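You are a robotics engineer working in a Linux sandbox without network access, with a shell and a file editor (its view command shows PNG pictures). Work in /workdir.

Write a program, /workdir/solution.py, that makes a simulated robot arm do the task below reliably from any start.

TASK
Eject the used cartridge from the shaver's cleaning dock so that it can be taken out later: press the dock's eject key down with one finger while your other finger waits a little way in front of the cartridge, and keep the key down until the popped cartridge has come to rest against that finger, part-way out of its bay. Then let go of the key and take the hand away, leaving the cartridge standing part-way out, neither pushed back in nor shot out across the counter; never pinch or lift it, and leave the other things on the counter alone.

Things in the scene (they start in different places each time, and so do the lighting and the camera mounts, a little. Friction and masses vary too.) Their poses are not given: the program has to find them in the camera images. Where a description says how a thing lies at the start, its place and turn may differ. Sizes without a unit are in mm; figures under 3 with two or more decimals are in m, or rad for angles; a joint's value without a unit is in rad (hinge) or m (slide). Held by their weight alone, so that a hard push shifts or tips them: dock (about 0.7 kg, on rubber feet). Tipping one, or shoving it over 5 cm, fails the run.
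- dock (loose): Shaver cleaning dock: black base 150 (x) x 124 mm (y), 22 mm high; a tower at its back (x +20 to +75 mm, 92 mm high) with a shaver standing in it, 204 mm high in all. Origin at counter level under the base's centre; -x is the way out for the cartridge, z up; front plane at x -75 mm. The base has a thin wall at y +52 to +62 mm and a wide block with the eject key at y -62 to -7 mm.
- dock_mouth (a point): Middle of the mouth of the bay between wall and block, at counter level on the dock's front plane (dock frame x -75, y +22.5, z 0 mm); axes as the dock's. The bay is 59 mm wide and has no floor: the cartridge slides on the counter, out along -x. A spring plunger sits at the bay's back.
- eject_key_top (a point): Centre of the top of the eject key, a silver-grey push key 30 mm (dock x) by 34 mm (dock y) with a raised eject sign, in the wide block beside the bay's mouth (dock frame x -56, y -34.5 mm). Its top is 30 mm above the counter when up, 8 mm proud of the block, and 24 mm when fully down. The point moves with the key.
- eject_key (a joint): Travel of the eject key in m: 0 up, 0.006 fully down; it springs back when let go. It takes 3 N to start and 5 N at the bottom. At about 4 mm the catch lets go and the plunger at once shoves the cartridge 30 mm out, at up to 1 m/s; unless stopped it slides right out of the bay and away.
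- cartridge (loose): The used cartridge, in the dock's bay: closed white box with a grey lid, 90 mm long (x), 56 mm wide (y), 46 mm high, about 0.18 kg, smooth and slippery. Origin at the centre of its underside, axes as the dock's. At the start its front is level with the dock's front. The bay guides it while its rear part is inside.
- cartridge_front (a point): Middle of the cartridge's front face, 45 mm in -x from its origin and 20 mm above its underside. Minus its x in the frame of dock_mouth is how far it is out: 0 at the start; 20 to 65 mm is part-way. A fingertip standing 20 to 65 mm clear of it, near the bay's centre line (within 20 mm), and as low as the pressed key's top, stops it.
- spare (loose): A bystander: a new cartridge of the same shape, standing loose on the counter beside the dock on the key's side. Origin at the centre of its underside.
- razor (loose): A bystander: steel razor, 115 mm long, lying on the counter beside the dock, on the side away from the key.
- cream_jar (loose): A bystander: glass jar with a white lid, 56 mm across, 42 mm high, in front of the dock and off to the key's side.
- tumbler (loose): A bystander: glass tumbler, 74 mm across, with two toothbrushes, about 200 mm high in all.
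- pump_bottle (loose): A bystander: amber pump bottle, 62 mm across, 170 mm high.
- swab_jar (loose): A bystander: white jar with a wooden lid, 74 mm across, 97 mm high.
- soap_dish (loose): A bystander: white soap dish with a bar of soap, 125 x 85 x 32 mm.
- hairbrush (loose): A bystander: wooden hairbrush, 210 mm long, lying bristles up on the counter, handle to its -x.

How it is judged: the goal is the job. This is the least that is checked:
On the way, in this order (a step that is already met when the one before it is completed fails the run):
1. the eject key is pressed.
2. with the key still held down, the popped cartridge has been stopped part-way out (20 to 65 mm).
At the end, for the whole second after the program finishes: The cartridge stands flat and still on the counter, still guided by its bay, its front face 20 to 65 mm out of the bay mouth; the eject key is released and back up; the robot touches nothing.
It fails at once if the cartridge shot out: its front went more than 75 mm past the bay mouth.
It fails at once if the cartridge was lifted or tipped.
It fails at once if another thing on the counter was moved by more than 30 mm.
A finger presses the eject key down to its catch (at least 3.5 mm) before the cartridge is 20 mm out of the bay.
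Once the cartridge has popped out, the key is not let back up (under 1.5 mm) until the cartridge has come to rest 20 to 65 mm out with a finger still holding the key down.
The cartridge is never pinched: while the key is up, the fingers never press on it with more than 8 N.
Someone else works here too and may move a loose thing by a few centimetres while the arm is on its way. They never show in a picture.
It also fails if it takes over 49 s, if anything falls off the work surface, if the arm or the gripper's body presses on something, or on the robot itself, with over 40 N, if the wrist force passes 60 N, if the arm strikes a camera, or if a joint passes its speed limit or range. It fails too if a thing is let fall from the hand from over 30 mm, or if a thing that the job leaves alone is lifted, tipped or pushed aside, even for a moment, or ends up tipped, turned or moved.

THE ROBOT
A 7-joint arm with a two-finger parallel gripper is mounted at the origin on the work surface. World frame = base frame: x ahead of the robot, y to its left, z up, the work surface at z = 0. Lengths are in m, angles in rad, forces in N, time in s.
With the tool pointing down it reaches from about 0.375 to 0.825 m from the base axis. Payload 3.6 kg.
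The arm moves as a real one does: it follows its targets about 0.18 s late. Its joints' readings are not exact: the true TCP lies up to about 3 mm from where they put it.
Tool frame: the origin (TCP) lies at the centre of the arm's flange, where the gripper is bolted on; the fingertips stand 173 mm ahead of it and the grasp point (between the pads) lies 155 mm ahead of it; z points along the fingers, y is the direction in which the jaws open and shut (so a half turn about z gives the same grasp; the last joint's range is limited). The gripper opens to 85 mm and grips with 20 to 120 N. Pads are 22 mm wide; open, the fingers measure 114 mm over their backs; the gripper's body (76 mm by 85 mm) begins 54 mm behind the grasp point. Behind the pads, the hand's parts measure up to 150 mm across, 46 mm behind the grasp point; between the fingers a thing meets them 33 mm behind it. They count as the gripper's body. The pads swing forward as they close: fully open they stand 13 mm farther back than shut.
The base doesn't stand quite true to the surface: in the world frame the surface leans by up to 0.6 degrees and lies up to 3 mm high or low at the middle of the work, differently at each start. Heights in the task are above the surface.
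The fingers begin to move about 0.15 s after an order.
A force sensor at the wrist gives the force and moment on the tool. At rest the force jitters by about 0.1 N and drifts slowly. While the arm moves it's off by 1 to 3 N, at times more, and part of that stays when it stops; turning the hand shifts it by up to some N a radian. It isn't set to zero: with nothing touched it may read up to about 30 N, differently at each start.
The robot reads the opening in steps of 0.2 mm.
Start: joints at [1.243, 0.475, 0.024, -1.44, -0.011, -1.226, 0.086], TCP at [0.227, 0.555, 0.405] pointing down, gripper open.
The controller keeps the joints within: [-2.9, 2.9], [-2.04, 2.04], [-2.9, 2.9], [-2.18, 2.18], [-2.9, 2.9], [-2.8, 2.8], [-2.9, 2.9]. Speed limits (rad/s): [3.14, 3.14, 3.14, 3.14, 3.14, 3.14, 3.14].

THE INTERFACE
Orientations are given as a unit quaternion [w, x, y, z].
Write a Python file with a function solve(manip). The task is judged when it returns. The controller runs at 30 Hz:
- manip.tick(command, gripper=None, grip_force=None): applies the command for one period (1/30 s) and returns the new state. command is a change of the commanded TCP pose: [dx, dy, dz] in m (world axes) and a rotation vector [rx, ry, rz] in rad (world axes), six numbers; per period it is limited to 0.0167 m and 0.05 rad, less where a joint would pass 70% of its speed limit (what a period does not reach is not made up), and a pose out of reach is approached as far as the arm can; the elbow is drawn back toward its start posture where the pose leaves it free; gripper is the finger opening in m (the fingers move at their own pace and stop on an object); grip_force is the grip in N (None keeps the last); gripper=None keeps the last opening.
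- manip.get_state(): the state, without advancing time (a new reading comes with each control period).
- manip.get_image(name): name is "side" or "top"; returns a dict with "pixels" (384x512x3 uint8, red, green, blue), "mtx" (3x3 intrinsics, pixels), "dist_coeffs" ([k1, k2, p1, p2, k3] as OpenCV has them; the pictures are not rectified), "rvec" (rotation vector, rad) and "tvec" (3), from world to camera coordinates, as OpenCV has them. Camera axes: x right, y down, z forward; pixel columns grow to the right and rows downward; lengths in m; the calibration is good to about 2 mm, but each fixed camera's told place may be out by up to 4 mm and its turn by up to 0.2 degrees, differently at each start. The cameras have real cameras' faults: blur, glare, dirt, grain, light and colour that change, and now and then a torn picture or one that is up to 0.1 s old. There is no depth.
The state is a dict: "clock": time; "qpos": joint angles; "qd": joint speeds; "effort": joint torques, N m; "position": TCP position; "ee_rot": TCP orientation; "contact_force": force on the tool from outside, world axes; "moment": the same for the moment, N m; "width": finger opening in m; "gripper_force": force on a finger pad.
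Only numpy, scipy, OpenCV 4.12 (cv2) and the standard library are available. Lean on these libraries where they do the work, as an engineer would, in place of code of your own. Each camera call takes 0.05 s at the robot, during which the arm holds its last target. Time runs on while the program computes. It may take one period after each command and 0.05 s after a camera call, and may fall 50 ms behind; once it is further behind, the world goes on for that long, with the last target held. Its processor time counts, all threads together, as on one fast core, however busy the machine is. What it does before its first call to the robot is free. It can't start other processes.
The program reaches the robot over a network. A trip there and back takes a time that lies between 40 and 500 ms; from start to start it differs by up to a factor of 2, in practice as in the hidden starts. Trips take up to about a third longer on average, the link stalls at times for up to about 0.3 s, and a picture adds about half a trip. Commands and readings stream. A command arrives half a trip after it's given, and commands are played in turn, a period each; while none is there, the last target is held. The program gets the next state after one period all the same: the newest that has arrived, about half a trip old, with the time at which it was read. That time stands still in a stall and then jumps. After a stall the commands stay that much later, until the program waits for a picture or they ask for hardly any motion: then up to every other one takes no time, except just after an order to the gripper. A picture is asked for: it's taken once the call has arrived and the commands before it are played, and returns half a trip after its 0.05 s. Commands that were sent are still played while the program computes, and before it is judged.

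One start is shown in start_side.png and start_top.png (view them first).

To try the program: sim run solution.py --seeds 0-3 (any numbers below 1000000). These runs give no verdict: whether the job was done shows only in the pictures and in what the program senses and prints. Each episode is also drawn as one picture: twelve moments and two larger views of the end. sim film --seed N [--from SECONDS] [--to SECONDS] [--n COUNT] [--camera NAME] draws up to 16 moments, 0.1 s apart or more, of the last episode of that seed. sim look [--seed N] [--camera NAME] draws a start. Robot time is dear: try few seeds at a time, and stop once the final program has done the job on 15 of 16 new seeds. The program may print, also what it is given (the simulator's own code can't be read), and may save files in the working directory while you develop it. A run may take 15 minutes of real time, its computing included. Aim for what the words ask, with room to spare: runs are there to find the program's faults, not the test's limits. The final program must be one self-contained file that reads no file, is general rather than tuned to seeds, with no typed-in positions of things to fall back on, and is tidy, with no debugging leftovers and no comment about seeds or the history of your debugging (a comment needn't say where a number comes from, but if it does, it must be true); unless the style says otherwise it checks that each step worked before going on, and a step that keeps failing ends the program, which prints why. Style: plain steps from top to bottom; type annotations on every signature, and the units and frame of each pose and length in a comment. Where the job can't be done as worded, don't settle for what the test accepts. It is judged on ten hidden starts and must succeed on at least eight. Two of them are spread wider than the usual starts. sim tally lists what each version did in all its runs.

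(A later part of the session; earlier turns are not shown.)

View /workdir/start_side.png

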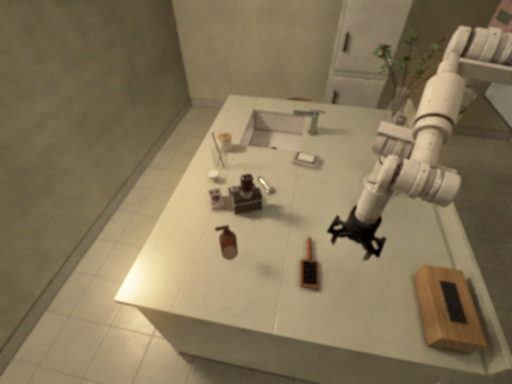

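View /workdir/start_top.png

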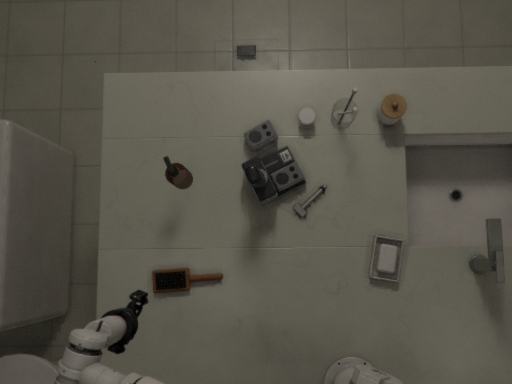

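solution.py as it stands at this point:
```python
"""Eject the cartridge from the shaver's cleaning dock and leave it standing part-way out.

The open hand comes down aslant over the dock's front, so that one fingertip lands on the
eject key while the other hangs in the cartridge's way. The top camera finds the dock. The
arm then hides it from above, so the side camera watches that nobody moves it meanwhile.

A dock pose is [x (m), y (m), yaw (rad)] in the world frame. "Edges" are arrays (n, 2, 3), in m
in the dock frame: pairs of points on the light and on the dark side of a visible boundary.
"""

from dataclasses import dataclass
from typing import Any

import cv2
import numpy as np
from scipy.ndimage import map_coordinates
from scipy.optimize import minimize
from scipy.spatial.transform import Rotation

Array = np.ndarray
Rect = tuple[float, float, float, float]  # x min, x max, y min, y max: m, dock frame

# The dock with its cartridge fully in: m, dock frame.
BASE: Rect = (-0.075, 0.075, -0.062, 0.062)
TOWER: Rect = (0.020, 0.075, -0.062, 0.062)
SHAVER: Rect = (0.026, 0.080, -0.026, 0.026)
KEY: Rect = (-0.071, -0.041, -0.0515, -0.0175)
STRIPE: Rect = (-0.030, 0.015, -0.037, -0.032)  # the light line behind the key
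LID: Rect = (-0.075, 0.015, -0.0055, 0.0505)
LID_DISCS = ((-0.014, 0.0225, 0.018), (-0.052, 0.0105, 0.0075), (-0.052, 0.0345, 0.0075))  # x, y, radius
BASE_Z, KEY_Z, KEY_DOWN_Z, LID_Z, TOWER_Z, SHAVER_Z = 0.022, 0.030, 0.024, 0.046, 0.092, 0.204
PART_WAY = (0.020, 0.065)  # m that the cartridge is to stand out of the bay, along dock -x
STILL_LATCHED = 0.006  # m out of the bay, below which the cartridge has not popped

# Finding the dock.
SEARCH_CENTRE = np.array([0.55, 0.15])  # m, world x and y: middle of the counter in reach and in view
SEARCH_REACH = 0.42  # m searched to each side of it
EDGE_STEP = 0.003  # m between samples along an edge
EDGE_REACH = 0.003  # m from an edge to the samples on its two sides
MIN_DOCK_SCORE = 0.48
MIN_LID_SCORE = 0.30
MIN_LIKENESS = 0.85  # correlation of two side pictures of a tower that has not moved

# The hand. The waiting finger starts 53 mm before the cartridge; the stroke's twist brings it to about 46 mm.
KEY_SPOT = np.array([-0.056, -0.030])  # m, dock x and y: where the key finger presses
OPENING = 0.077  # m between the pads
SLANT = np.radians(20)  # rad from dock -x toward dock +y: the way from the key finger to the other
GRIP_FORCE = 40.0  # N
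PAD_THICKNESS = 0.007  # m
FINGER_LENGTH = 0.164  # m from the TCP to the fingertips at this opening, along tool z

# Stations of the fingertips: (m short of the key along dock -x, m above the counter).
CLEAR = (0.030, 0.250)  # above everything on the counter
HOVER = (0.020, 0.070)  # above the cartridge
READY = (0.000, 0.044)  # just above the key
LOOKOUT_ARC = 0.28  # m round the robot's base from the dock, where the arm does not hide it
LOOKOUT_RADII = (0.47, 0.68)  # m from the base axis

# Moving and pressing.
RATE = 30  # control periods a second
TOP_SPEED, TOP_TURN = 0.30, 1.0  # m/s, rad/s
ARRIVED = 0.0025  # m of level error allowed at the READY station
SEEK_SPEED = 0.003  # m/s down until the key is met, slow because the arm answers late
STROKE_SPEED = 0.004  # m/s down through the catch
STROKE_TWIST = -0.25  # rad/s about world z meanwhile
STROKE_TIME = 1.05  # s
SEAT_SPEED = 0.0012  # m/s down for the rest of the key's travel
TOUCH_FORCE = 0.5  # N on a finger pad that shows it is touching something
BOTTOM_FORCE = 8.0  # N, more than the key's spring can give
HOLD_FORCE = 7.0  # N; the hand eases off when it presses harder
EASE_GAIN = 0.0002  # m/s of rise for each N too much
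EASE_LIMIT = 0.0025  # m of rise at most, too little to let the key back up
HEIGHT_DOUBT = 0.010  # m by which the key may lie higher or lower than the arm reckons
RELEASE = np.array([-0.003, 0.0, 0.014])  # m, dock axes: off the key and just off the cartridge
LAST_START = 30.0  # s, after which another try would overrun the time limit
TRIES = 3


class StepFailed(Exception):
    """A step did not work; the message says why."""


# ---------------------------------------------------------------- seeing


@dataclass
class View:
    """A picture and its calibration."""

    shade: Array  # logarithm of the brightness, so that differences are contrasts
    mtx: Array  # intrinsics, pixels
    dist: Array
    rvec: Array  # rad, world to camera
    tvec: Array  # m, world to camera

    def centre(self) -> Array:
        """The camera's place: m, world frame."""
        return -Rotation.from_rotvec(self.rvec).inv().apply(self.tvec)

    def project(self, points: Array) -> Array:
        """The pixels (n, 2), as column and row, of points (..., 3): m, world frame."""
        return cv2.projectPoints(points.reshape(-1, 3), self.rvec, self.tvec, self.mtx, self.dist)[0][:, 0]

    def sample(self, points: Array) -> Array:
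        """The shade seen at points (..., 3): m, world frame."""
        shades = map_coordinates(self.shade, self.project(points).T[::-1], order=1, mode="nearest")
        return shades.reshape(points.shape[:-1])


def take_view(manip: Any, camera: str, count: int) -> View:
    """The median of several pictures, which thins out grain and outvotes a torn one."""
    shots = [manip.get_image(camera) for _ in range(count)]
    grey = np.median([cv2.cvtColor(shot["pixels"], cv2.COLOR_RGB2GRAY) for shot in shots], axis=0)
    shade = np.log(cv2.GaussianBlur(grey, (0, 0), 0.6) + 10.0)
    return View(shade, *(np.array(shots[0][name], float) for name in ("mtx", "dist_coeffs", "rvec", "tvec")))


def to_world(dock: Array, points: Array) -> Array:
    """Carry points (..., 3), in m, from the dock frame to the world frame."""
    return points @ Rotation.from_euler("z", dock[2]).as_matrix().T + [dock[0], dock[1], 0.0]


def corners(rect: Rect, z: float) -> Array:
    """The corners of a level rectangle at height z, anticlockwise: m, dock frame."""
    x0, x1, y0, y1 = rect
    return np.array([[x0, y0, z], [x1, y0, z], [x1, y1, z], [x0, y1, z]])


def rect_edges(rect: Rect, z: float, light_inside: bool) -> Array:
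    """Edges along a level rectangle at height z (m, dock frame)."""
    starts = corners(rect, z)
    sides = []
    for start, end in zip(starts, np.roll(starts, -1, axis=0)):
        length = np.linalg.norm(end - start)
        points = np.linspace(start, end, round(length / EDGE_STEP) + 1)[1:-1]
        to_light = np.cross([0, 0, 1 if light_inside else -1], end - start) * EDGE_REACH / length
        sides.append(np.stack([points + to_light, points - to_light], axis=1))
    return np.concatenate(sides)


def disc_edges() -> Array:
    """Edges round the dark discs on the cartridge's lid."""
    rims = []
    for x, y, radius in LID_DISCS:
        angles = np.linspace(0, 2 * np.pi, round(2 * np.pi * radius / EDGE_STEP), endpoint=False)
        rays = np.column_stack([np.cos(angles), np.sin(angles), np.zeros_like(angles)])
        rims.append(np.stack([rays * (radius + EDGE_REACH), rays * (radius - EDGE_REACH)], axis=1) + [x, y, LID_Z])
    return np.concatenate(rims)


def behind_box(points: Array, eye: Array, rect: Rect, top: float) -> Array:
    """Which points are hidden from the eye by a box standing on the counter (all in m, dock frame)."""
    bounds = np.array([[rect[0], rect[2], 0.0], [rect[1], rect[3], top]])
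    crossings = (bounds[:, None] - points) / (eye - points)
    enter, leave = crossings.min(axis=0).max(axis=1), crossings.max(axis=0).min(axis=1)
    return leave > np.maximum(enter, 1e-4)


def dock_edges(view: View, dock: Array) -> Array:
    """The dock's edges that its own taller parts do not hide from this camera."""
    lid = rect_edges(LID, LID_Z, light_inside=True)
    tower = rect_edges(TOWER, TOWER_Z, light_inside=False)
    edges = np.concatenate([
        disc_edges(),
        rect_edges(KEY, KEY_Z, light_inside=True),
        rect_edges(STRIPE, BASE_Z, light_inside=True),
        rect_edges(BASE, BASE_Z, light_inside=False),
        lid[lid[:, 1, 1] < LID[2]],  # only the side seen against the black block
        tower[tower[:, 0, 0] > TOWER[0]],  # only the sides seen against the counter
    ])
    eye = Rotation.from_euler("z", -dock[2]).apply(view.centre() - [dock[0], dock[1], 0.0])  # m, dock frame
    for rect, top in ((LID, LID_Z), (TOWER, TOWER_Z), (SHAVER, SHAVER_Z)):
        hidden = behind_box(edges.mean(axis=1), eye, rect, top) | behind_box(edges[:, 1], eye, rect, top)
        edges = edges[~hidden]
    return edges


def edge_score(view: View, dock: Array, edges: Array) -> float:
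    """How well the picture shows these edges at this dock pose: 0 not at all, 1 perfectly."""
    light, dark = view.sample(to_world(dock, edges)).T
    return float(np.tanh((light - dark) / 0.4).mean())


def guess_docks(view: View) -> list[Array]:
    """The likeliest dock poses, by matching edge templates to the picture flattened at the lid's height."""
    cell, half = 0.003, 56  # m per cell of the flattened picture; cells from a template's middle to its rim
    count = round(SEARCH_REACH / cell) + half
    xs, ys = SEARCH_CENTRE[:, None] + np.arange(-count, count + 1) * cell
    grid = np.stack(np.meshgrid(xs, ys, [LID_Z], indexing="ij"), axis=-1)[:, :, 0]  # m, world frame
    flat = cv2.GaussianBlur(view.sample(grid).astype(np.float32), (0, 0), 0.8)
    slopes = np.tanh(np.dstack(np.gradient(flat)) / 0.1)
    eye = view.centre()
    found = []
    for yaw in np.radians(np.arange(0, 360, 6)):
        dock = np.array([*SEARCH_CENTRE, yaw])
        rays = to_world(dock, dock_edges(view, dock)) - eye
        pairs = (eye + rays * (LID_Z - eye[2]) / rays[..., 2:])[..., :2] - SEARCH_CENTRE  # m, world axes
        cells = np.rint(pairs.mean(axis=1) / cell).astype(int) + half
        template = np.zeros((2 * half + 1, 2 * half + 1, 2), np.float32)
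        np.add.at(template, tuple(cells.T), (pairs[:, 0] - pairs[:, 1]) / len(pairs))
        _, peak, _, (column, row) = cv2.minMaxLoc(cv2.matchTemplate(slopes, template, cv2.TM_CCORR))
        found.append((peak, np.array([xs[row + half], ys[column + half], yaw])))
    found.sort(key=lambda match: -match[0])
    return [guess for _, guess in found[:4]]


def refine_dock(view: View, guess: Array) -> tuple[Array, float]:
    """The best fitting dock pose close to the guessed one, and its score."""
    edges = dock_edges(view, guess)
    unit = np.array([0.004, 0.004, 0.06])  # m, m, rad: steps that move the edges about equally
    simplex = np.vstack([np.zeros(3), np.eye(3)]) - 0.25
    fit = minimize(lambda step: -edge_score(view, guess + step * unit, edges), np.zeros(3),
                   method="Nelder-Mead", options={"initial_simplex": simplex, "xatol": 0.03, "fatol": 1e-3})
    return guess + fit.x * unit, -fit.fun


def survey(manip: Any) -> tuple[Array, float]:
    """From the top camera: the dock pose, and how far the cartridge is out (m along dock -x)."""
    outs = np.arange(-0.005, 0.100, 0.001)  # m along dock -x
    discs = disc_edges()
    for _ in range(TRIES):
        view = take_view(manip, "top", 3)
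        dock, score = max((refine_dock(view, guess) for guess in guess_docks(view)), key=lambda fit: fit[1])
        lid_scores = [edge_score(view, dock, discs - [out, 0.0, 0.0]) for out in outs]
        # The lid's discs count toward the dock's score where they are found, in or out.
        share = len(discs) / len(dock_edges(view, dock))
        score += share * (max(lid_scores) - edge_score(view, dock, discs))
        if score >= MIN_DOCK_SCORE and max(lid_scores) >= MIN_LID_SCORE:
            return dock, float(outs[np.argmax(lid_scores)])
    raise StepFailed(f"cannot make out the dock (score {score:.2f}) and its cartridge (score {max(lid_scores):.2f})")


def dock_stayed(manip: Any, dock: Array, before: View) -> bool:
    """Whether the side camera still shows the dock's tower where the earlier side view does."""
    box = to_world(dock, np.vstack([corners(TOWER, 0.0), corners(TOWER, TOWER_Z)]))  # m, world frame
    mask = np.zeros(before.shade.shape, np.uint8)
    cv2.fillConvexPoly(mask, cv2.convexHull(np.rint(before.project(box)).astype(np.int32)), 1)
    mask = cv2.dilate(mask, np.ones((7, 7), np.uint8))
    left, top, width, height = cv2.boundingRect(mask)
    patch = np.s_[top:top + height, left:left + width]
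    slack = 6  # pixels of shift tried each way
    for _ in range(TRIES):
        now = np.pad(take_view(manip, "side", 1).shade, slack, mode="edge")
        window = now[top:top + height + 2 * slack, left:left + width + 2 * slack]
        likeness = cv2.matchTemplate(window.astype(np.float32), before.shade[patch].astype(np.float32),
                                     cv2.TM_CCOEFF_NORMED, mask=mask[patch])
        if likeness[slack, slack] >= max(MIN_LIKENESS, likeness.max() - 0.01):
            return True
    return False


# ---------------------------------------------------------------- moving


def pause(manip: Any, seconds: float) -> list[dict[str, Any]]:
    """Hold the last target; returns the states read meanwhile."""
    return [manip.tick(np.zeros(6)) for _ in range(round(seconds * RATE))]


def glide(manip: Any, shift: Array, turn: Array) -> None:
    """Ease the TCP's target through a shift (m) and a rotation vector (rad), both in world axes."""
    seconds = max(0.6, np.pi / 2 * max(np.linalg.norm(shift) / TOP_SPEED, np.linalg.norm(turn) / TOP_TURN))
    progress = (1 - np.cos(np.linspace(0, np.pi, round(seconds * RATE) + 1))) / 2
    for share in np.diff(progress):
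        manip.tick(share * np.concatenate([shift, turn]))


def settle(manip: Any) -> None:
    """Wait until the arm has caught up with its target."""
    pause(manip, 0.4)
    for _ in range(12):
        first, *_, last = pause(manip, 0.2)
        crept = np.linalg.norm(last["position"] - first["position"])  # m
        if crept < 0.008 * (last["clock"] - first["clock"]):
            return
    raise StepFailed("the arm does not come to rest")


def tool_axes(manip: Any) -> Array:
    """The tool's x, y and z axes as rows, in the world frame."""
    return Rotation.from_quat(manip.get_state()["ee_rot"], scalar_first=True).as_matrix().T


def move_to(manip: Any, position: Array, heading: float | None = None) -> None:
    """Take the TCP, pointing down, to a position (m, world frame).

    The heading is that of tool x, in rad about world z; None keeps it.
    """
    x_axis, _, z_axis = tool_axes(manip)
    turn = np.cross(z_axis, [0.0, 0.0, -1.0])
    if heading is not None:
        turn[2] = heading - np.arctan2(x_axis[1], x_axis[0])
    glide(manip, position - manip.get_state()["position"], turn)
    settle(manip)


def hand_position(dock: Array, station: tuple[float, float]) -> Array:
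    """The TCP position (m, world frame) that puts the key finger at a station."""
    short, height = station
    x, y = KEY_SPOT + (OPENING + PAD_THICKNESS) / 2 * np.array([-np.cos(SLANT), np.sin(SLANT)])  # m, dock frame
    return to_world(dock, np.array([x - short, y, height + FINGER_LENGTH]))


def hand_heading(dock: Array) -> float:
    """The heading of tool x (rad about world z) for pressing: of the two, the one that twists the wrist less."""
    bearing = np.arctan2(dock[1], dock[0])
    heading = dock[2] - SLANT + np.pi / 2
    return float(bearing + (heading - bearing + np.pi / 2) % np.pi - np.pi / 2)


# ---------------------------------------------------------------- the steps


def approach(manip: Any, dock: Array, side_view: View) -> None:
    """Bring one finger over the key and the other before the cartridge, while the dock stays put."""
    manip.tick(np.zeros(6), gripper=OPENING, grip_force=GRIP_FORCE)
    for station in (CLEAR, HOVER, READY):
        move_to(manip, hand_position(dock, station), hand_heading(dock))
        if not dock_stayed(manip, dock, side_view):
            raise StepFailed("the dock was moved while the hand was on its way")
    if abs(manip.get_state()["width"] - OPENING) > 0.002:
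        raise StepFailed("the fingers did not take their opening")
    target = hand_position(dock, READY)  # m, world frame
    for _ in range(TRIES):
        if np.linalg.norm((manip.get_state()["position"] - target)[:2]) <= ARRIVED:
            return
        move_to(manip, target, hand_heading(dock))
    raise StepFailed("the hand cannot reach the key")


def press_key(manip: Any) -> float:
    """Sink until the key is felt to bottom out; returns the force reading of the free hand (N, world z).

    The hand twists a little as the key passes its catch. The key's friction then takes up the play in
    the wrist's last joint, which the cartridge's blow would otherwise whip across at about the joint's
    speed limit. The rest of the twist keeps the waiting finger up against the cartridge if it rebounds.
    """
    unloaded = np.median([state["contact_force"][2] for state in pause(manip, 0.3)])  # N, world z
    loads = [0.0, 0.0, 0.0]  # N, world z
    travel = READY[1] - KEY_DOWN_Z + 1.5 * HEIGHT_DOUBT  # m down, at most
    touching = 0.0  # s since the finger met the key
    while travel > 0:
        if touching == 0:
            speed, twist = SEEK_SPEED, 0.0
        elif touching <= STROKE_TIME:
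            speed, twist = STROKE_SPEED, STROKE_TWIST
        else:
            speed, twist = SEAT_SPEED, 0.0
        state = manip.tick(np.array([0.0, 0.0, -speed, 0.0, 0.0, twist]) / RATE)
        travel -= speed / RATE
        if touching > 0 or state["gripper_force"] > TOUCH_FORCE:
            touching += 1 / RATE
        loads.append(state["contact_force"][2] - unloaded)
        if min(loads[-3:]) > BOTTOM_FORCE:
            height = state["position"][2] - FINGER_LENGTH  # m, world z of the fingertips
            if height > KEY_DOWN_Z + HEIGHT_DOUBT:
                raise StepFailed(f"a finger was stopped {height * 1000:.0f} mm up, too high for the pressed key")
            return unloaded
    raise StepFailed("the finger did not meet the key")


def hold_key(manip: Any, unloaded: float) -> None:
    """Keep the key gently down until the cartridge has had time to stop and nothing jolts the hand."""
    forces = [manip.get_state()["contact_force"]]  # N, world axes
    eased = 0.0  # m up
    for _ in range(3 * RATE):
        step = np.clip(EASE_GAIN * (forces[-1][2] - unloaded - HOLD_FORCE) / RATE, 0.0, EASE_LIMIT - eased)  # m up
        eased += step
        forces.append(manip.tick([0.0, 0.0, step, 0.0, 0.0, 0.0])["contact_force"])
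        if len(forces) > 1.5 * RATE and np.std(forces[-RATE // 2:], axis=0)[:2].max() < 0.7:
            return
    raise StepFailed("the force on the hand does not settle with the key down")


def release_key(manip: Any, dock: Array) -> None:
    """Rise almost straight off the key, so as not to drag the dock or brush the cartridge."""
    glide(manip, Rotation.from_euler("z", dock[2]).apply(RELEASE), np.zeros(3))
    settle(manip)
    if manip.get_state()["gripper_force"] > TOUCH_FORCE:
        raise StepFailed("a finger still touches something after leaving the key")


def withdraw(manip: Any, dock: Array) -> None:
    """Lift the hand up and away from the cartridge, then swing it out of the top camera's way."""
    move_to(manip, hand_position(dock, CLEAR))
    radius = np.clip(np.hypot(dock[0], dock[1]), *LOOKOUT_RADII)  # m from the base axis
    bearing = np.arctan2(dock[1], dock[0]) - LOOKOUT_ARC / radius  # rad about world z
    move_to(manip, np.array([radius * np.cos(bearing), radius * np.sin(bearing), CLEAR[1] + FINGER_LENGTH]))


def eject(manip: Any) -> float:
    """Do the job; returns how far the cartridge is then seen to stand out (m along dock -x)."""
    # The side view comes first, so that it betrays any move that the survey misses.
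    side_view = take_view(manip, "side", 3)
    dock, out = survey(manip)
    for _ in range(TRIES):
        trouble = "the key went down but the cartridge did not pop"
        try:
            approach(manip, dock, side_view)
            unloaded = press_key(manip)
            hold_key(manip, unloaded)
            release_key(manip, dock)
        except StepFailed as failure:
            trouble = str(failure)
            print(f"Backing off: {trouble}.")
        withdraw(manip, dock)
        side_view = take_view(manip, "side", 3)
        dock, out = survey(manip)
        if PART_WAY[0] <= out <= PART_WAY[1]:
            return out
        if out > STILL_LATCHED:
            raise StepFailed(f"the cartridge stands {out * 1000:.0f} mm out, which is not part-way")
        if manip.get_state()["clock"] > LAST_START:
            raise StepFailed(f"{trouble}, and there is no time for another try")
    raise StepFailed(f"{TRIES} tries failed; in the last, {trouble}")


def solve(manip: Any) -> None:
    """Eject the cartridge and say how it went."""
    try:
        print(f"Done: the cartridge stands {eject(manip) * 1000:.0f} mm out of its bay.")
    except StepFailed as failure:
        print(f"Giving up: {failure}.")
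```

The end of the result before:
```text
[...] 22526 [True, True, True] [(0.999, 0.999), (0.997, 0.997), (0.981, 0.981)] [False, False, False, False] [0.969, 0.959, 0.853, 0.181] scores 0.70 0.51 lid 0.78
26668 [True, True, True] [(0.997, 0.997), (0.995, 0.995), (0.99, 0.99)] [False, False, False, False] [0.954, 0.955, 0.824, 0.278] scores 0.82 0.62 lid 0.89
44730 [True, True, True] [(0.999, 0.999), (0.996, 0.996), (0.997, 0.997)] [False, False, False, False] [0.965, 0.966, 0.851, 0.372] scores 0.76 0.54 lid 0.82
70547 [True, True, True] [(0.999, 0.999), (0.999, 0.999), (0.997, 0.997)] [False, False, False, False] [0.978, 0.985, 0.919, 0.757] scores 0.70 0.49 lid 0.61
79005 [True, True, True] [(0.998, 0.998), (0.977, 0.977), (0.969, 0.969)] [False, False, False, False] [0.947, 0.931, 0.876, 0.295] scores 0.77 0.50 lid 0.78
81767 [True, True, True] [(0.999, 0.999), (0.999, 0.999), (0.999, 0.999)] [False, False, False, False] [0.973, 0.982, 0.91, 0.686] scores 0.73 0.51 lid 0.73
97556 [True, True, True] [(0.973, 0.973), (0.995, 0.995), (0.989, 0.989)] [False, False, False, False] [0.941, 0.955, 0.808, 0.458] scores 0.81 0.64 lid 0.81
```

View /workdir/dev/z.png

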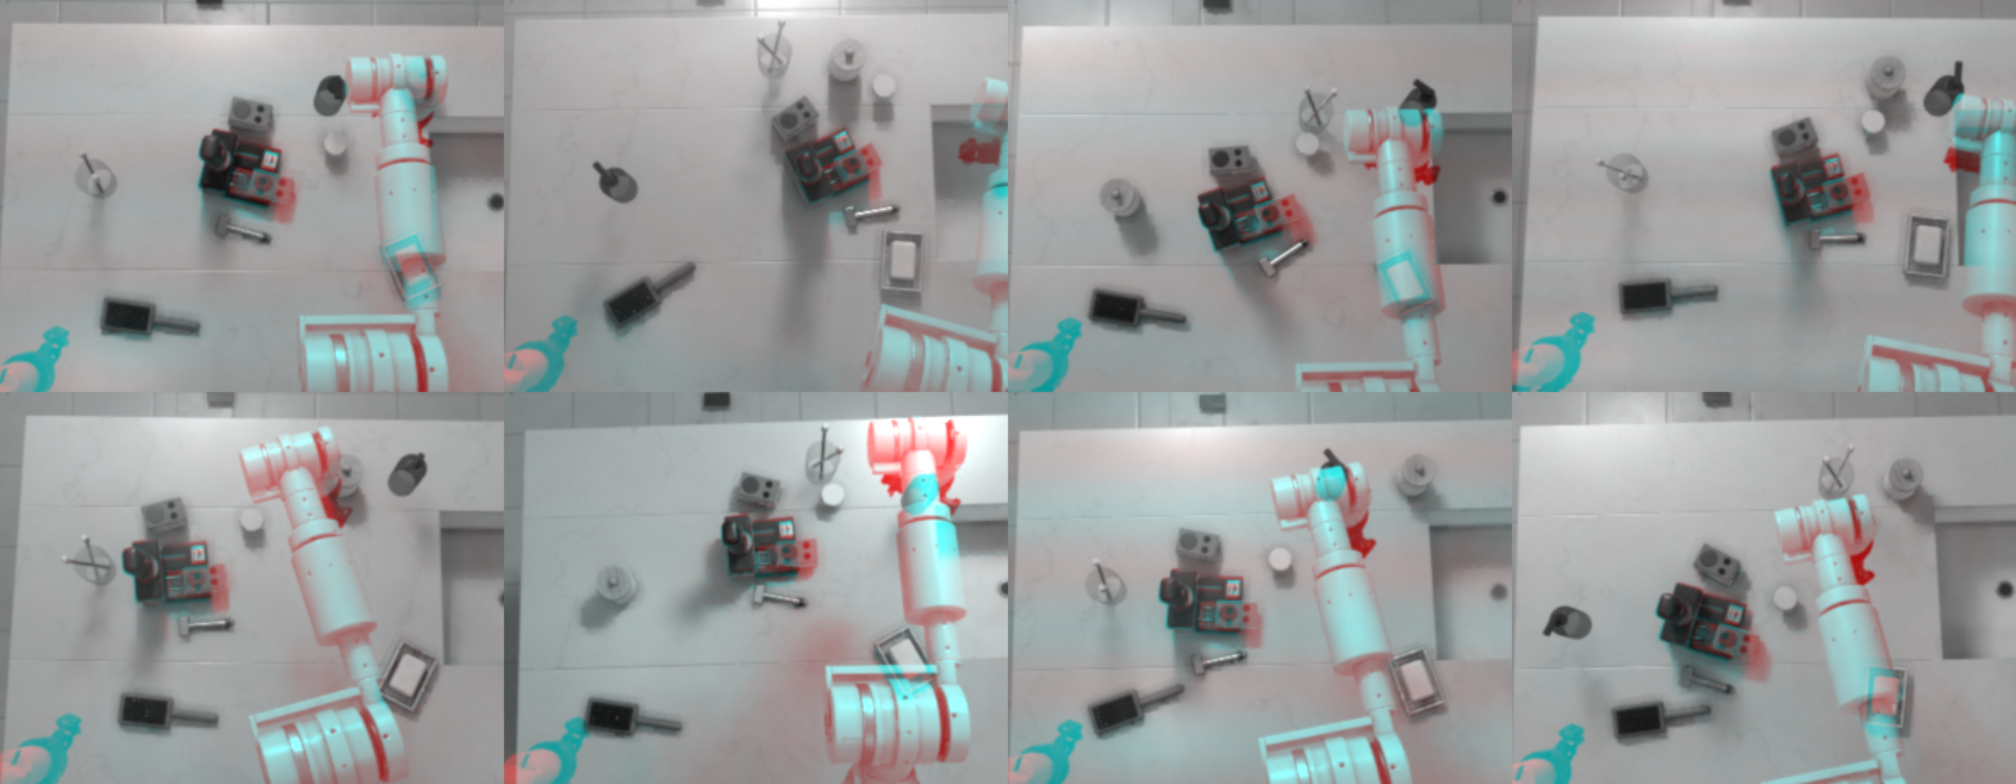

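```bash
cd /workdir; grep -n "^KEY_SPOT\|^OPENING\|^STROKE\|^SEAT\|^HOLD" solution.py; for s in $(seq 300 339); do sim look --seed $s --camera top >/dev/null; done; cat > dev/t3.py <<'E'
import sys,glob,pickle;sys.path.insert(0,'.')
import solution as S, numpy as np, cv2
from scipy.optimize import minimize
c=pickle.load(open('data/cap1.pkl','rb'))['top'][0]
class M:
    def __init__(s,p):s.p=p
    def get_image(s,n):return dict(c,pixels=s.p)
E=S.disc_edges()-[-.03,.0225,0];R=[]
for f in sorted(glob.glob('pics/look_*')):
    if f.endswith('_1.png'):continue
    m=M(cv2.imread(f)[...,::-1].copy());d,o=S.survey(m);v=S.take_view(m,'top',1)
    G=np.stack(np.meshgrid(np.arange(-.08,.05,.004),np.arange(-.17,-.09,.004),[0]),-1).reshape(-1,3);best=(-1,)
    for a in np.arange(-.8,.81,.1):
        s=v.sample(S.to_world(d,S.to_world([0,0,a],E[::2])[None]+G[:,None,None]));sc=np.tanh((s[...,0]-s[...,1])/.4).mean(1);k=sc.argmax();best=max(best,(sc[k],G[k,0],G[k,1],a))
    p=minimize(lambda p:-S.edge_score(v,d,S.to_world(p,E)),best[1:],method='Nelder-Mead').x
    gap=-.062-S.to_world(p,S.corners((-.045,.045,-.028,.028),0))[:,1].max()
    R.append([*d,o,S.refine_dock(v,d)[1],*p,gap])
R=np.array(R);np.set_printoptions(precision=3,suppress=True);print(len(R),R.min(0),R.max(0),np.sort(R[:,-1])[:15],np.sort(R[:,4])[:8],sep='\n')
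E
python3 dev/t3.py
```

```text
45:KEY_SPOT = np.array([-0.056, -0.030])  # m, dock x and y: where the key finger presses
46:OPENING = 0.077  # m between the pads
64:STROKE_SPEED = 0.004  # m/s down through the catch
65:STROKE_TWIST = -0.25  # rad/s about world z meanwhile
66:STROKE_TIME = 1.05  # s
67:SEAT_SPEED = 0.0012  # m/s down for the rest of the key's travel
70:HOLD_FORCE = 7.0  # N; the hand eases off when it presses harder
53
[ 0.412  0.044  1.193 -0.002  0.643 -0.019 -0.136 -0.394  0.02 ]
[ 0.673  0.371  2.095  0.002  0.863  0.03  -0.124  0.379  0.045]
[0.02  0.022 0.022 0.023 0.023 0.023 0.025 0.025 0.026 0.026 0.026 0.027
 0.027 0.027 0.027]
[0.643 0.677 0.681 0.702 0.703 0.708 0.715 0.719]
```

```bash
cd /workdir; cat >> dev/t3.py <<'E'
for st in (S.CLEAR,S.READY): r=np.sort([np.hypot(*S.hand_position(d[:3],st)[:2]) for d in R]);print(r[:6],r[-6:])
E
python3 dev/t3.py | tail -2; python3 - <<'E'
import glob,pickle,numpy as np
o=[]
for f in glob.glob('/workdir/data/run_*')+glob.glob('/workdir/old/run_*'):
    log,_=pickle.load(open(f,'rb'));s=min((s for c,s in log),key=lambda s:s['position'][2]);o.append([np.hypot(*s['position'][:2]),s['qpos'][3],max(abs(s['qpos'][6]) for c,s in log)])
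print(np.array(sorted(o)).round(2).T)
E
sed -n '/^def withdraw/,$p' solution.py
```

```text
[0.431 0.436 0.469 0.469 0.47  0.474] [0.639 0.645 0.655 0.672 0.678 0.678]
[0.443 0.458 0.473 0.478 0.484 0.485] [0.636 0.638 0.664 0.665 0.668 0.669]
[[ 0.47  0.49  0.52  0.52  0.57  0.59  0.59  0.59  0.59  0.61  0.63  0.64
   0.65  0.65  0.67  0.68  0.69]
 [-1.99 -1.94 -1.87 -1.85 -1.72 -1.67 -1.67 -1.66 -1.66 -1.6  -1.55 -1.52
  -1.5  -1.49 -1.43 -1.4  -1.35]
 [ 0.91  1.27  1.    1.46  0.65  1.18  1.09  0.51  0.71  1.18  1.13  0.95
   1.29  0.27  0.47  0.84  1.11]]
def withdraw(manip: Any, dock: Array) -> None:
    """Lift the hand up and away from the cartridge, then swing it out of the top camera's way."""
    move_to(manip, hand_position(dock, CLEAR))
    radius = np.clip(np.hypot(dock[0], dock[1]), *LOOKOUT_RADII)  # m from the base axis
    bearing = np.arctan2(dock[1], dock[0]) - LOOKOUT_ARC / radius  # rad about world z
    move_to(manip, np.array([radius * np.cos(bearing), radius * np.sin(bearing), CLEAR[1] + FINGER_LENGTH]))


def eject(manip: Any) -> float:
    """Do the job; returns how far the cartridge is then seen to stand out (m along dock -x)."""
    # The side view comes first, so that it betrays any move that the survey misses.
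    side_view = take_view(manip, "side", 3)
    dock, out = survey(manip)
    for _ in range(TRIES):
        trouble = "the key went down but the cartridge did not pop"
        try:
            approach(manip, dock, side_view)
            unloaded = press_key(manip)
            hold_key(manip, unloaded)
            release_key(manip, dock)
        except StepFailed as failure:
            trouble = str(failure)
            print(f"Backing off: {trouble}.")
        withdraw(manip, dock)
        side_view = take_view(manip, "side", 3)
        dock, out = survey(manip)
        if PART_WAY[0] <= out <= PART_WAY[1]:
            return out
        if out > STILL_LATCHED:
            raise StepFailed(f"the cartridge stands {out * 1000:.0f} mm out, which is not part-way")
        if manip.get_state()["clock"] > LAST_START:
            raise StepFailed(f"{trouble}, and there is no time for another try")
    raise StepFailed(f"{TRIES} tries failed; in the last, {trouble}")


def solve(manip: Any) -> None:
    """Eject the cartridge and say how it went."""
    try:
        print(f"Done: the cartridge stands {eject(manip) * 1000:.0f} mm out of its bay.")
    except StepFailed as failure:
        print(f"Giving up: {failure}.")
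```

```bash
cd /workdir; python3 - <<'E'
s=open('solution.py').read()
a=s.index('def withdraw');b=s.index('def solve')
s=s[:a]+'''def swing_aside(manip: Any, dock: Array) -> None:
    """Swing the raised hand round the robot's base, out of the top camera's way."""
    radius = np.clip(np.hypot(dock[0], dock[1]), *LOOKOUT_RADII)  # m from the base axis
    bearing = np.arctan2(dock[1], dock[0]) - LOOKOUT_ARC / radius  # rad about world z
    move_to(manip, np.array([radius * np.cos(bearing), radius * np.sin(bearing), CLEAR[1] + FINGER_LENGTH]))


def eject(manip: Any) -> float:
    """Do the job; returns how far the cartridge is then seen to stand out (m along dock -x)."""
    # 1. Find the dock. The side view comes first, so that it betrays any move that the survey misses.
    side_view = take_view(manip, "side", 3)
    dock, out = survey(manip)
    for _ in range(TRIES):
        # 2. Press the key, catch the cartridge, let the key go.
        trouble = "the key went down but the cartridge did not pop"
        try:
            approach(manip, dock, side_view)
            unloaded = press_key(manip)
            hold_key(manip, unloaded)
            release_key(manip, dock)
        except StepFailed as failure:
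            trouble = str(failure)
            print(f"Backing off: {trouble}.")

        # 3. Take the hand away.
        move_to(manip, hand_position(dock, CLEAR))
        if manip.get_state()["clock"] > LAST_LOOK:
            raise StepFailed("the hand is clear, but no time is left to look at the result")
        swing_aside(manip, dock)

        # 4. Look at the result; try again only if the cartridge is still latched.
        side_view = take_view(manip, "side", 3)
        dock, out = survey(manip)
        if PART_WAY[0] <= out <= PART_WAY[1]:
            return out
        if out > STILL_LATCHED:
            raise StepFailed(f"the cartridge stands {out * 1000:.0f} mm out, which is not part-way")
        if manip.get_state()["clock"] > LAST_START:
            raise StepFailed(f"{trouble}, and there is no time for another try")
    raise StepFailed(f"{TRIES} tries failed; in the last, {trouble}")


'''+s[b:]
s=s.replace('''LAST_START = 30.0  # s, after which another try would overrun the time limit
''','''LAST_START = 26.0  # s, after which another try could overrun the time limit
LAST_LOOK = 42.0  # s, after which looking at the result could overrun it
''')
open('solution.py','w').write(s)
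E
(cat solution.py; cat <<'E'
_tv=take_view;_n=[0]
def take_view(m,c,k):
    v=_tv(m,c,k);_n[0]+=1;print(c,round(m.get_state()['clock'],1))
    if _n[0]<=4: v.shade=np.roll(v.shade,(0,10) if c=='top' else (-5,0),(0,1))
    return v
E
cat dev/rec.py) > dev/fake.py; sim run dev/fake.py --seeds 4; sim run dev/fake.py --seeds 106
```

```text
seed 4: ran (42.34 s, 2.19 s of it while the program computed)
  peaks (forces smoothed over 0.04 s; joint_speed as a share of its limit): {'wrist_N': 23.18, 'joint_speed': 0.48}
  printed:
    side 0.9
    top 2.0
    dock [ 648.7   69.8 1274.2] out 0
    side 8.1
    side 10.2
    side 11.8
    side 12.1
    side 12.5
    Backing off: the dock was moved while the hand was on its way.
    side 17.2
    top 18.3
    dock [ 648.3  100.2 1276.2] out 0
    side 20.8
    side 22.9
    side 24.8
    side 39.0
    top 40.1
    dock [ 651.8   97.7 1294.6] out 46
    Done: the cartridge stands 46 mm out of its bay.
    data/run_78047.pkl
seed 4 drawn, picture: /workdir/pics/film_36_4.png
1 run
seed 106: ran (43.08 s, 1.82 s of it while the program computed)
  peaks (forces smoothed over 0.04 s; joint_speed as a share of its limit): {'wrist_N': 24.09, 'joint_speed': 0.25}
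  printed:
    side 1.1
    top 2.2
    dock [ 645.3  176.8 1619.2] out -1
    side 7.9
    side 10.0
    side 11.6
    side 11.9
    side 12.4
    Backing off: the dock was moved while the hand was on its way.
    side 17.3
    top 18.4
    dock [ 646.3  207.2 1623. ] out -1
    side 21.2
    side 23.3
    side 25.1
    side 40.0
    top 41.0
    dock [ 650.3  204.8 1655.9] out 44
    Done: the cartridge stands 44 mm out of its bay.
    data/run_79005.pkl
seed 106 drawn, picture: /workdir/pics/film_37_106.png
1 run
```

```bash
cd /workdir; sim run solution.py --seeds 1000-1007 | tee dev/o2.txt | grep -v printed
```

```text
seed 1000: ran (29.04 s, 1.21 s of it while the program computed)
  peaks (forces smoothed over 0.04 s; joint_speed as a share of its limit): {'wrist_N': 23.29, 'joint_speed': 0.55}
    Done: the cartridge stands 40 mm out of its bay.
seed 1001: ran (29.0 s, 1.46 s of it while the program computed)
  peaks (forces smoothed over 0.04 s; joint_speed as a share of its limit): {'wrist_N': 20.05, 'joint_speed': 0.6}
    Done: the cartridge stands 46 mm out of its bay.
seed 1002: ran (29.07 s, 1.24 s of it while the program computed)
  peaks (forces smoothed over 0.04 s; joint_speed as a share of its limit): {'wrist_N': 21.87, 'joint_speed': 0.57}
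    Done: the cartridge stands 48 mm out of its bay.
seed 1003: ran (27.67 s, 1.34 s of it while the program computed)
  peaks (forces smoothed over 0.04 s; joint_speed as a share of its limit): {'wrist_N': 26.7, 'joint_speed': 0.36}
    Done: the cartridge stands 42 mm out of its bay.
seed 1004: ran (26.7 s, 1.23 s of it while the program computed)
  peaks (forces smoothed over 0.04 s; joint_speed as a share of its limit): {'wrist_N': 22.06, 'joint_speed': 0.7}
    Done: the cartridge stands 47 mm out of its bay.
seed 1005: ran (25.38 s, 1.1 s of it while the program computed)
  peaks (forces smoothed over 0.04 s; joint_speed as a share of its limit): {'wrist_N': 20.52, 'joint_speed': 0.28}
    Done: the cartridge stands 44 mm out of its bay.
seed 1006: ran (27.28 s, 1.5 s of it while the program computed)
  peaks (forces smoothed over 0.04 s; joint_speed as a share of its limit): {'wrist_N': 21.73, 'joint_speed': 0.2}
    Done: the cartridge stands 42 mm out of its bay.
seed 1007: ran (26.28 s, 0.83 s of it while the program computed)
  peaks (forces smoothed over 0.04 s; joint_speed as a share of its limit): {'wrist_N': 28.99, 'joint_speed': 0.53}
    Done: the cartridge stands 44 mm out of its bay.
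seed 1000 drawn, picture: /workdir/pics/film_45_1000.png
seed 1001 drawn, picture: /workdir/pics/film_45_1001.png
seed 1002 drawn, picture: /workdir/pics/film_45_1002.png
seed 1003 drawn, picture: /workdir/pics/film_45_1003.png
seed 1004 drawn, picture: /workdir/pics/film_45_1004.png
seed 1005 drawn, picture: /workdir/pics/film_45_1005.png
seed 1006 drawn, picture: /workdir/pics/film_45_1006.png
seed 1007 drawn, picture: /workdir/pics/film_45_1007.png
8 run
```

```bash
cd /workdir; sim run solution.py --seeds 1008-1015 | tee dev/o3.txt | grep -v "printed\|drawn"; sim tally | tail -4; python3 -c "
import cv2,glob,numpy as np
I=[cv2.resize(cv2.imread(glob.glob(f'pics/film_*_{s}.png')[0])[780:1020,180:500],None,fx=1.6,fy=1.6,interpolation=cv2.INTER_CUBIC) for s in range(1000,1016)]
cv2.imwrite('dev/z.png',np.vstack([np.hstack(I[i:i+4]) for i in range(0,16,4)]))"
```

View /workdir/dev/z.png

```text
seed 1008: ran (27.97 s, 1.27 s of it while the program computed)
  peaks (forces smoothed over 0.04 s; joint_speed as a share of its limit): {'wrist_N': 22.92, 'joint_speed': 0.65}
    Done: the cartridge stands 43 mm out of its bay.
seed 1009: ran (30.02 s, 1.01 s of it while the program computed)
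  peaks (forces smoothed over 0.04 s; joint_speed as a share of its limit): {'wrist_N': 27.84, 'joint_speed': 0.24}
    Done: the cartridge stands 46 mm out of its bay.
seed 1010: ran (28.47 s, 1.24 s of it while the program computed)
  peaks (forces smoothed over 0.04 s; joint_speed as a share of its limit): {'wrist_N': 24.4, 'joint_speed': 0.26}
    Done: the cartridge stands 41 mm out of its bay.
seed 1011: ran (29.94 s, 1.43 s of it while the program computed)
  peaks (forces smoothed over 0.04 s; joint_speed as a share of its limit): {'wrist_N': 24.4, 'joint_speed': 0.59}
    Done: the cartridge stands 39 mm out of its bay.
seed 1012: ran (26.02 s, 1.38 s of it while the program computed)
  peaks (forces smoothed over 0.04 s; joint_speed as a share of its limit): {'wrist_N': 19.82, 'joint_speed': 0.41}
    Done: the cartridge stands 47 mm out of its bay.
seed 1013: ran (31.38 s, 1.32 s of it while the program computed)
  peaks (forces smoothed over 0.04 s; joint_speed as a share of its limit): {'wrist_N': 23.29, 'joint_speed': 0.52}
    Done: the cartridge stands 41 mm out of its bay.
seed 1014: ran (25.78 s, 1.12 s of it while the program computed)
  peaks (forces smoothed over 0.04 s; joint_speed as a share of its limit): {'wrist_N': 20.14, 'joint_speed': 0.38}
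    Done: the cartridge stands 37 mm out of its bay.
seed 1015: ran (26.68 s, 1.23 s of it while the program computed)
  peaks (forces smoothed over 0.04 s; joint_speed as a share of its limit): {'wrist_N': 22.11, 'joint_speed': 0.22}
    Done: the cartridge stands 40 mm out of its bay.
8 run
version 13, dev/np.py: 1 runs, on seeds 4; peak wrist force 12 N, highest fall 0 mm, largest shift of a thing to be left alone 0 mm
version 14, dev/r.py: 8 runs, on seeds 100-107; peak wrist force 32 N, highest fall 0 mm, largest shift of a thing to be left alone 0 mm
version 15, dev/fake.py: 2 runs, on seeds 4,106; peak wrist force 24 N, highest fall 0 mm, largest shift of a thing to be left alone 0 mm
version 16, solution.py as it stands: 16 runs, on seeds 1000-1015; peak wrist force 29 N, highest fall 0 mm, largest shift of a thing to be left alone 0 mm
```

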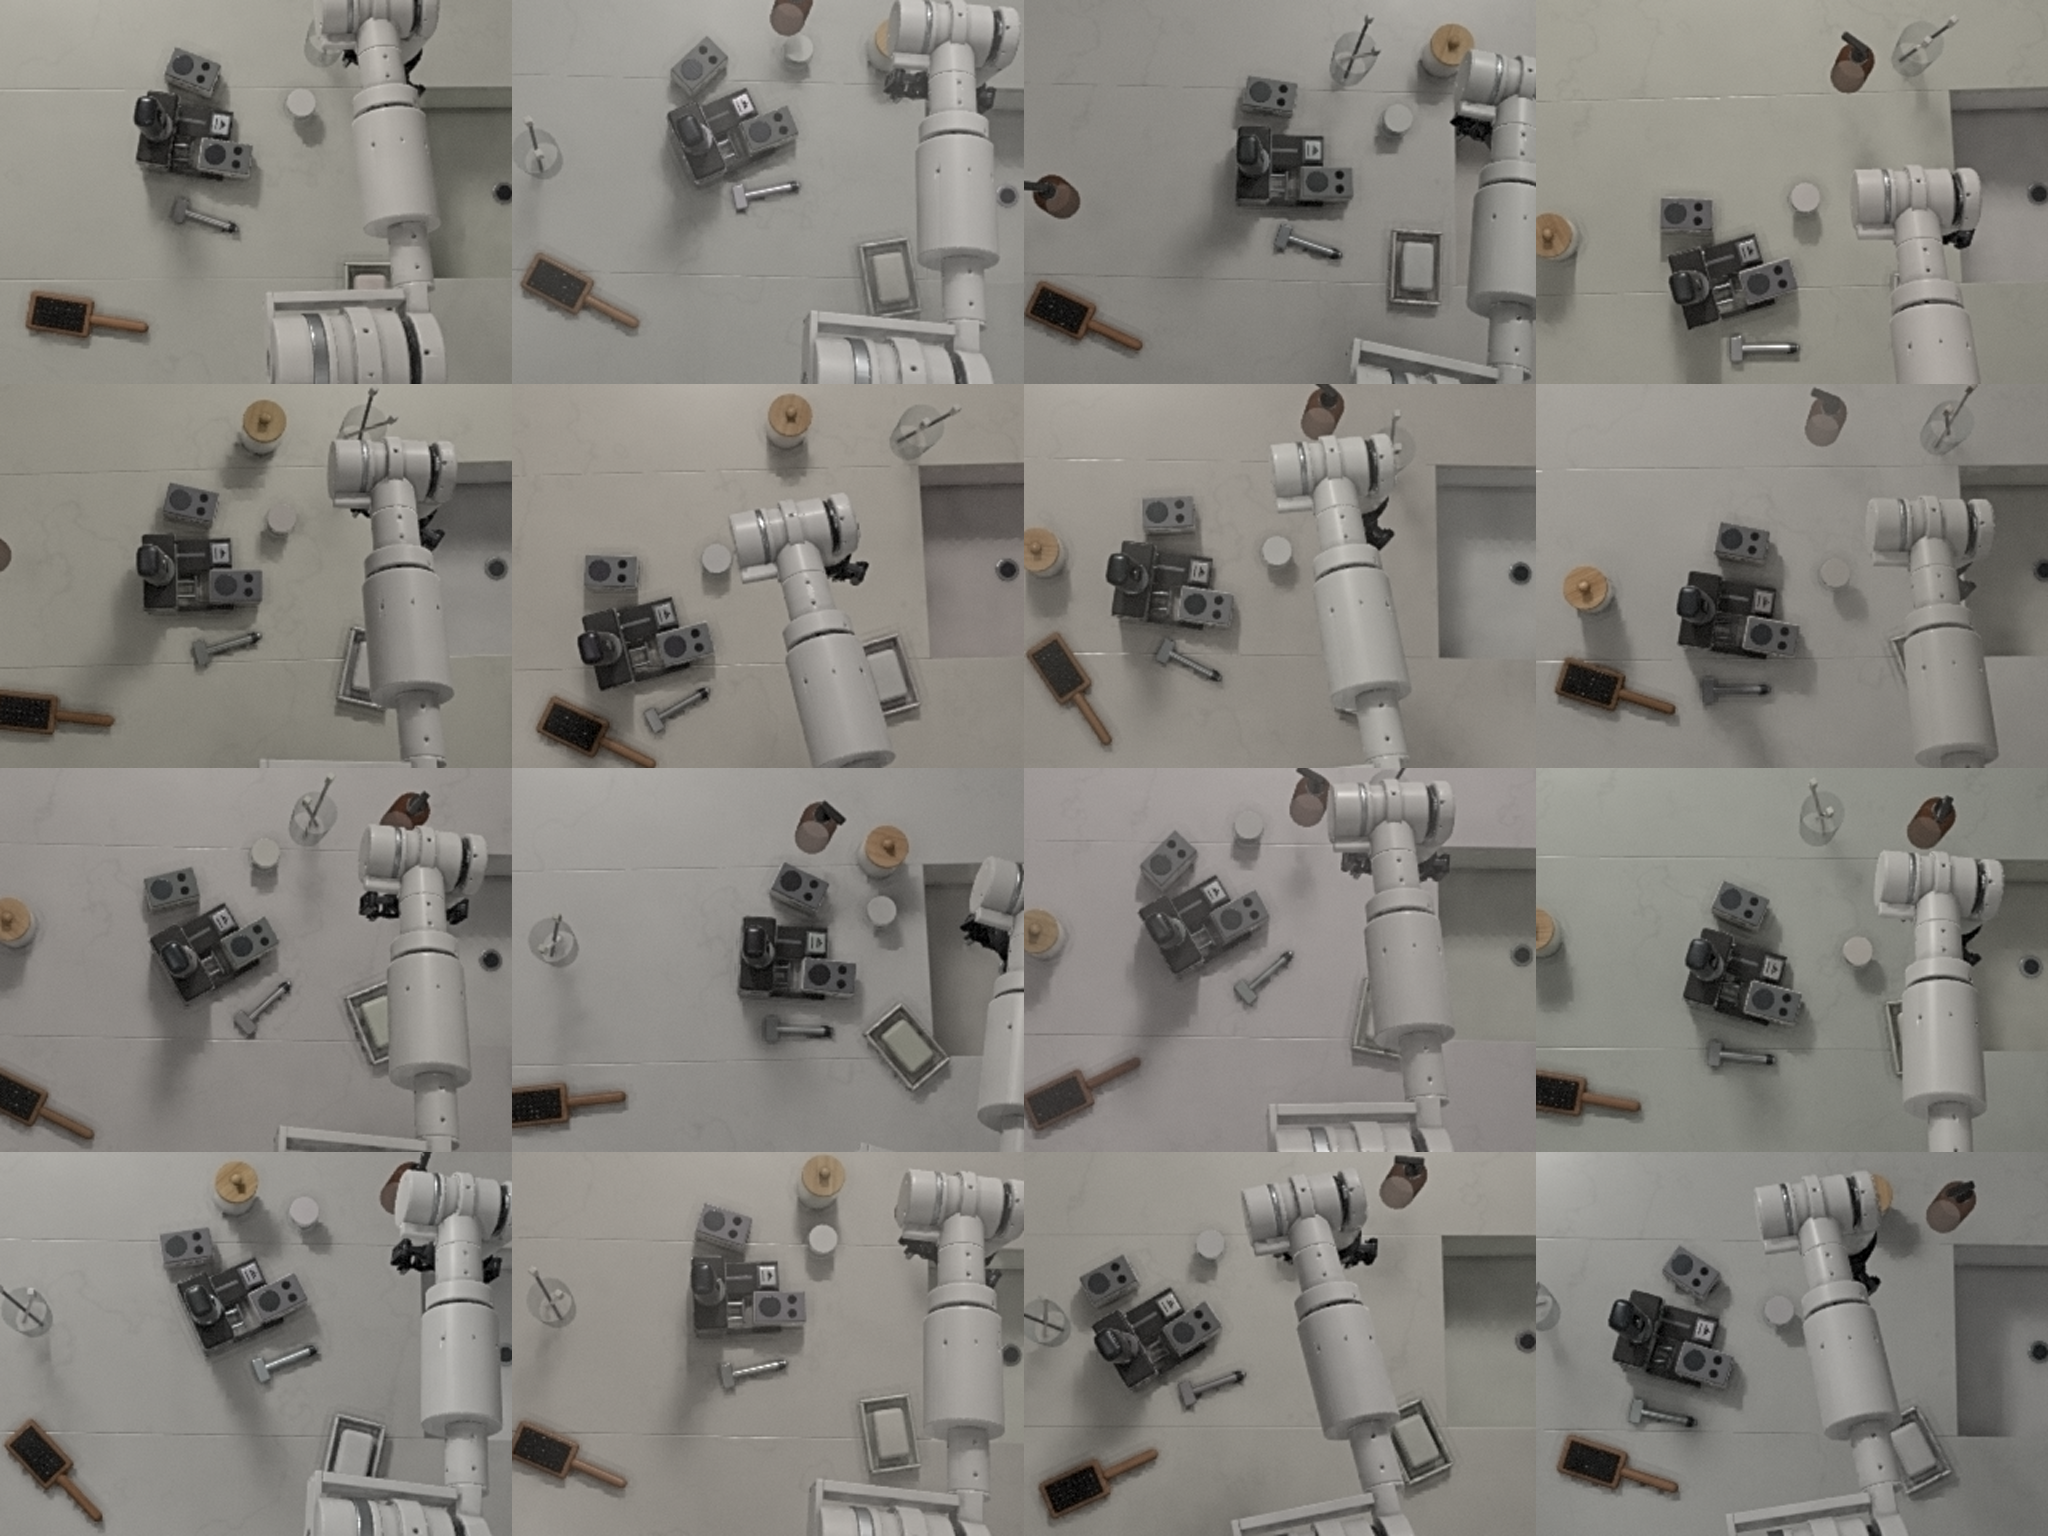

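```bash
cd /workdir; sed -n 1,82p solution.py; sed -n '/^def press_key/,/^def swing_aside/p' solution.py; grep -nE "seed|open\(|pickle" solution.py; sim tally | tail -1
```

```text
"""Eject the cartridge from the shaver's cleaning dock and leave it standing part-way out.

The open hand comes down aslant over the dock's front, so that one fingertip lands on the
eject key while the other hangs in the cartridge's way. The top camera finds the dock. The
arm then hides it from above, so the side camera watches that nobody moves it meanwhile.

A dock pose is [x (m), y (m), yaw (rad)] in the world frame. "Edges" are arrays (n, 2, 3), in m
in the dock frame: pairs of points on the light and on the dark side of a visible boundary.
"""

from dataclasses import dataclass
from typing import Any

import cv2
import numpy as np
from scipy.ndimage import map_coordinates
from scipy.optimize import minimize
from scipy.spatial.transform import Rotation

Array = np.ndarray
Rect = tuple[float, float, float, float]  # x min, x max, y min, y max: m, dock frame

# The dock with its cartridge fully in: m, dock frame.
BASE: Rect = (-0.075, 0.075, -0.062, 0.062)
TOWER: Rect = (0.020, 0.075, -0.062, 0.062)
SHAVER: Rect = (0.026, 0.080, -0.026, 0.026)
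KEY: Rect = (-0.071, -0.041, -0.0515, -0.0175)
STRIPE: Rect = (-0.030, 0.015, -0.037, -0.032)  # the light line behind the key
LID: Rect = (-0.075, 0.015, -0.0055, 0.0505)
LID_DISCS = ((-0.014, 0.0225, 0.018), (-0.052, 0.0105, 0.0075), (-0.052, 0.0345, 0.0075))  # x, y, radius
BASE_Z, KEY_Z, KEY_DOWN_Z, LID_Z, TOWER_Z, SHAVER_Z = 0.022, 0.030, 0.024, 0.046, 0.092, 0.204
PART_WAY = (0.020, 0.065)  # m that the cartridge is to stand out of the bay, along dock -x
STILL_LATCHED = 0.006  # m out of the bay, below which the cartridge has not popped

# Finding the dock.
SEARCH_CENTRE = np.array([0.55, 0.15])  # m, world x and y: middle of the counter in reach and in view
SEARCH_REACH = 0.42  # m searched to each side of it
EDGE_STEP = 0.003  # m between samples along an edge
EDGE_REACH = 0.003  # m from an edge to the samples on its two sides
MIN_DOCK_SCORE = 0.48
MIN_LID_SCORE = 0.30
MIN_LIKENESS = 0.85  # correlation of two side pictures of a tower that has not moved

# The hand. The waiting finger starts 53 mm before the cartridge; the stroke's twist brings it to about 46 mm.
KEY_SPOT = np.array([-0.056, -0.030])  # m, dock x and y: where the key finger presses
OPENING = 0.077  # m between the pads
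SLANT = np.radians(20)  # rad from dock -x toward dock +y: the way from the key finger to the other
GRIP_FORCE = 40.0  # N
PAD_THICKNESS = 0.007  # m
FINGER_LENGTH = 0.164  # m from the TCP to the fingertips at this opening, along tool z

# Stations of the fingertips: (m short of the key along dock -x, m above the counter).
CLEAR = (0.030, 0.250)  # above everything on the counter
HOVER = (0.020, 0.070)  # above the cartridge
READY = (0.000, 0.044)  # just above the key
LOOKOUT_ARC = 0.28  # m round the robot's base from the dock, where the arm does not hide it
LOOKOUT_RADII = (0.47, 0.68)  # m from the base axis

# Moving and pressing.
RATE = 30  # control periods a second
TOP_SPEED, TOP_TURN = 0.30, 1.0  # m/s, rad/s
ARRIVED = 0.0025  # m of level error allowed at the READY station
SEEK_SPEED = 0.003  # m/s down until the key is met, slow because the arm answers late
STROKE_SPEED = 0.004  # m/s down through the catch
STROKE_TWIST = -0.25  # rad/s about world z meanwhile
STROKE_TIME = 1.05  # s
SEAT_SPEED = 0.0012  # m/s down for the rest of the key's travel
TOUCH_FORCE = 0.5  # N on a finger pad that shows it is touching something
BOTTOM_FORCE = 8.0  # N, more than the key's spring can give
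HOLD_FORCE = 7.0  # N; the hand eases off when it presses harder
EASE_GAIN = 0.0002  # m/s of rise for each N too much
EASE_LIMIT = 0.0025  # m of rise at most, too little to let the key back up
HEIGHT_DOUBT = 0.010  # m by which the key may lie higher or lower than the arm reckons
RELEASE = np.array([-0.003, 0.0, 0.014])  # m, dock axes: off the key and just off the cartridge
LAST_START = 26.0  # s, after which another try could overrun the time limit
LAST_LOOK = 42.0  # s, after which looking at the result could overrun it
TRIES = 3


class StepFailed(Exception):
    """A step did not work; the message says why."""

def press_key(manip: Any) -> float:
    """Sink until the key is felt to bottom out; returns the force reading of the free hand (N, world z).

    The hand twists a little as the key passes its catch. The key's friction then takes up the play in
    the wrist's last joint, which the cartridge's blow would otherwise whip across at about the joint's
    speed limit. The rest of the twist keeps the waiting finger up against the cartridge if it rebounds.
    """
    unloaded = np.median([state["contact_force"][2] for state in pause(manip, 0.3)])  # N, world z
    loads = [0.0, 0.0, 0.0]  # N, world z
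    travel = READY[1] - KEY_DOWN_Z + 1.5 * HEIGHT_DOUBT  # m down, at most
    touching = 0.0  # s since the finger met the key
    while travel > 0:
        if touching == 0:
            speed, twist = SEEK_SPEED, 0.0
        elif touching <= STROKE_TIME:
            speed, twist = STROKE_SPEED, STROKE_TWIST
        else:
            speed, twist = SEAT_SPEED, 0.0
        state = manip.tick(np.array([0.0, 0.0, -speed, 0.0, 0.0, twist]) / RATE)
        travel -= speed / RATE
        if touching > 0 or state["gripper_force"] > TOUCH_FORCE:
            touching += 1 / RATE
        loads.append(state["contact_force"][2] - unloaded)
        if min(loads[-3:]) > BOTTOM_FORCE:
            height = state["position"][2] - FINGER_LENGTH  # m, world z of the fingertips
            if height > KEY_DOWN_Z + HEIGHT_DOUBT:
                raise StepFailed(f"a finger was stopped {height * 1000:.0f} mm up, too high for the pressed key")
            return unloaded
    raise StepFailed("the finger did not meet the key")


def hold_key(manip: Any, unloaded: float) -> None:
    """Keep the key gently down until the cartridge has had time to stop and nothing jolts the hand."""
    forces = [manip.get_state()["contact_force"]]  # N, world axes
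    eased = 0.0  # m up
    for _ in range(3 * RATE):
        step = np.clip(EASE_GAIN * (forces[-1][2] - unloaded - HOLD_FORCE) / RATE, 0.0, EASE_LIMIT - eased)  # m up
        eased += step
        forces.append(manip.tick([0.0, 0.0, step, 0.0, 0.0, 0.0])["contact_force"])
        if len(forces) > 1.5 * RATE and np.std(forces[-RATE // 2:], axis=0)[:2].max() < 0.7:
            return
    raise StepFailed("the force on the hand does not settle with the key down")


def release_key(manip: Any, dock: Array) -> None:
    """Rise almost straight off the key, so as not to drag the dock or brush the cartridge."""
    glide(manip, Rotation.from_euler("z", dock[2]).apply(RELEASE), np.zeros(3))
    settle(manip)
    if manip.get_state()["gripper_force"] > TOUCH_FORCE:
        raise StepFailed("a finger still touches something after leaving the key")


def swing_aside(manip: Any, dock: Array) -> None:
version 16, solution.py as it stands: 16 runs, on seeds 1000-1015; peak wrist force 29 N, highest fall 0 mm, largest shift of a thing to be left alone 0 mm
```

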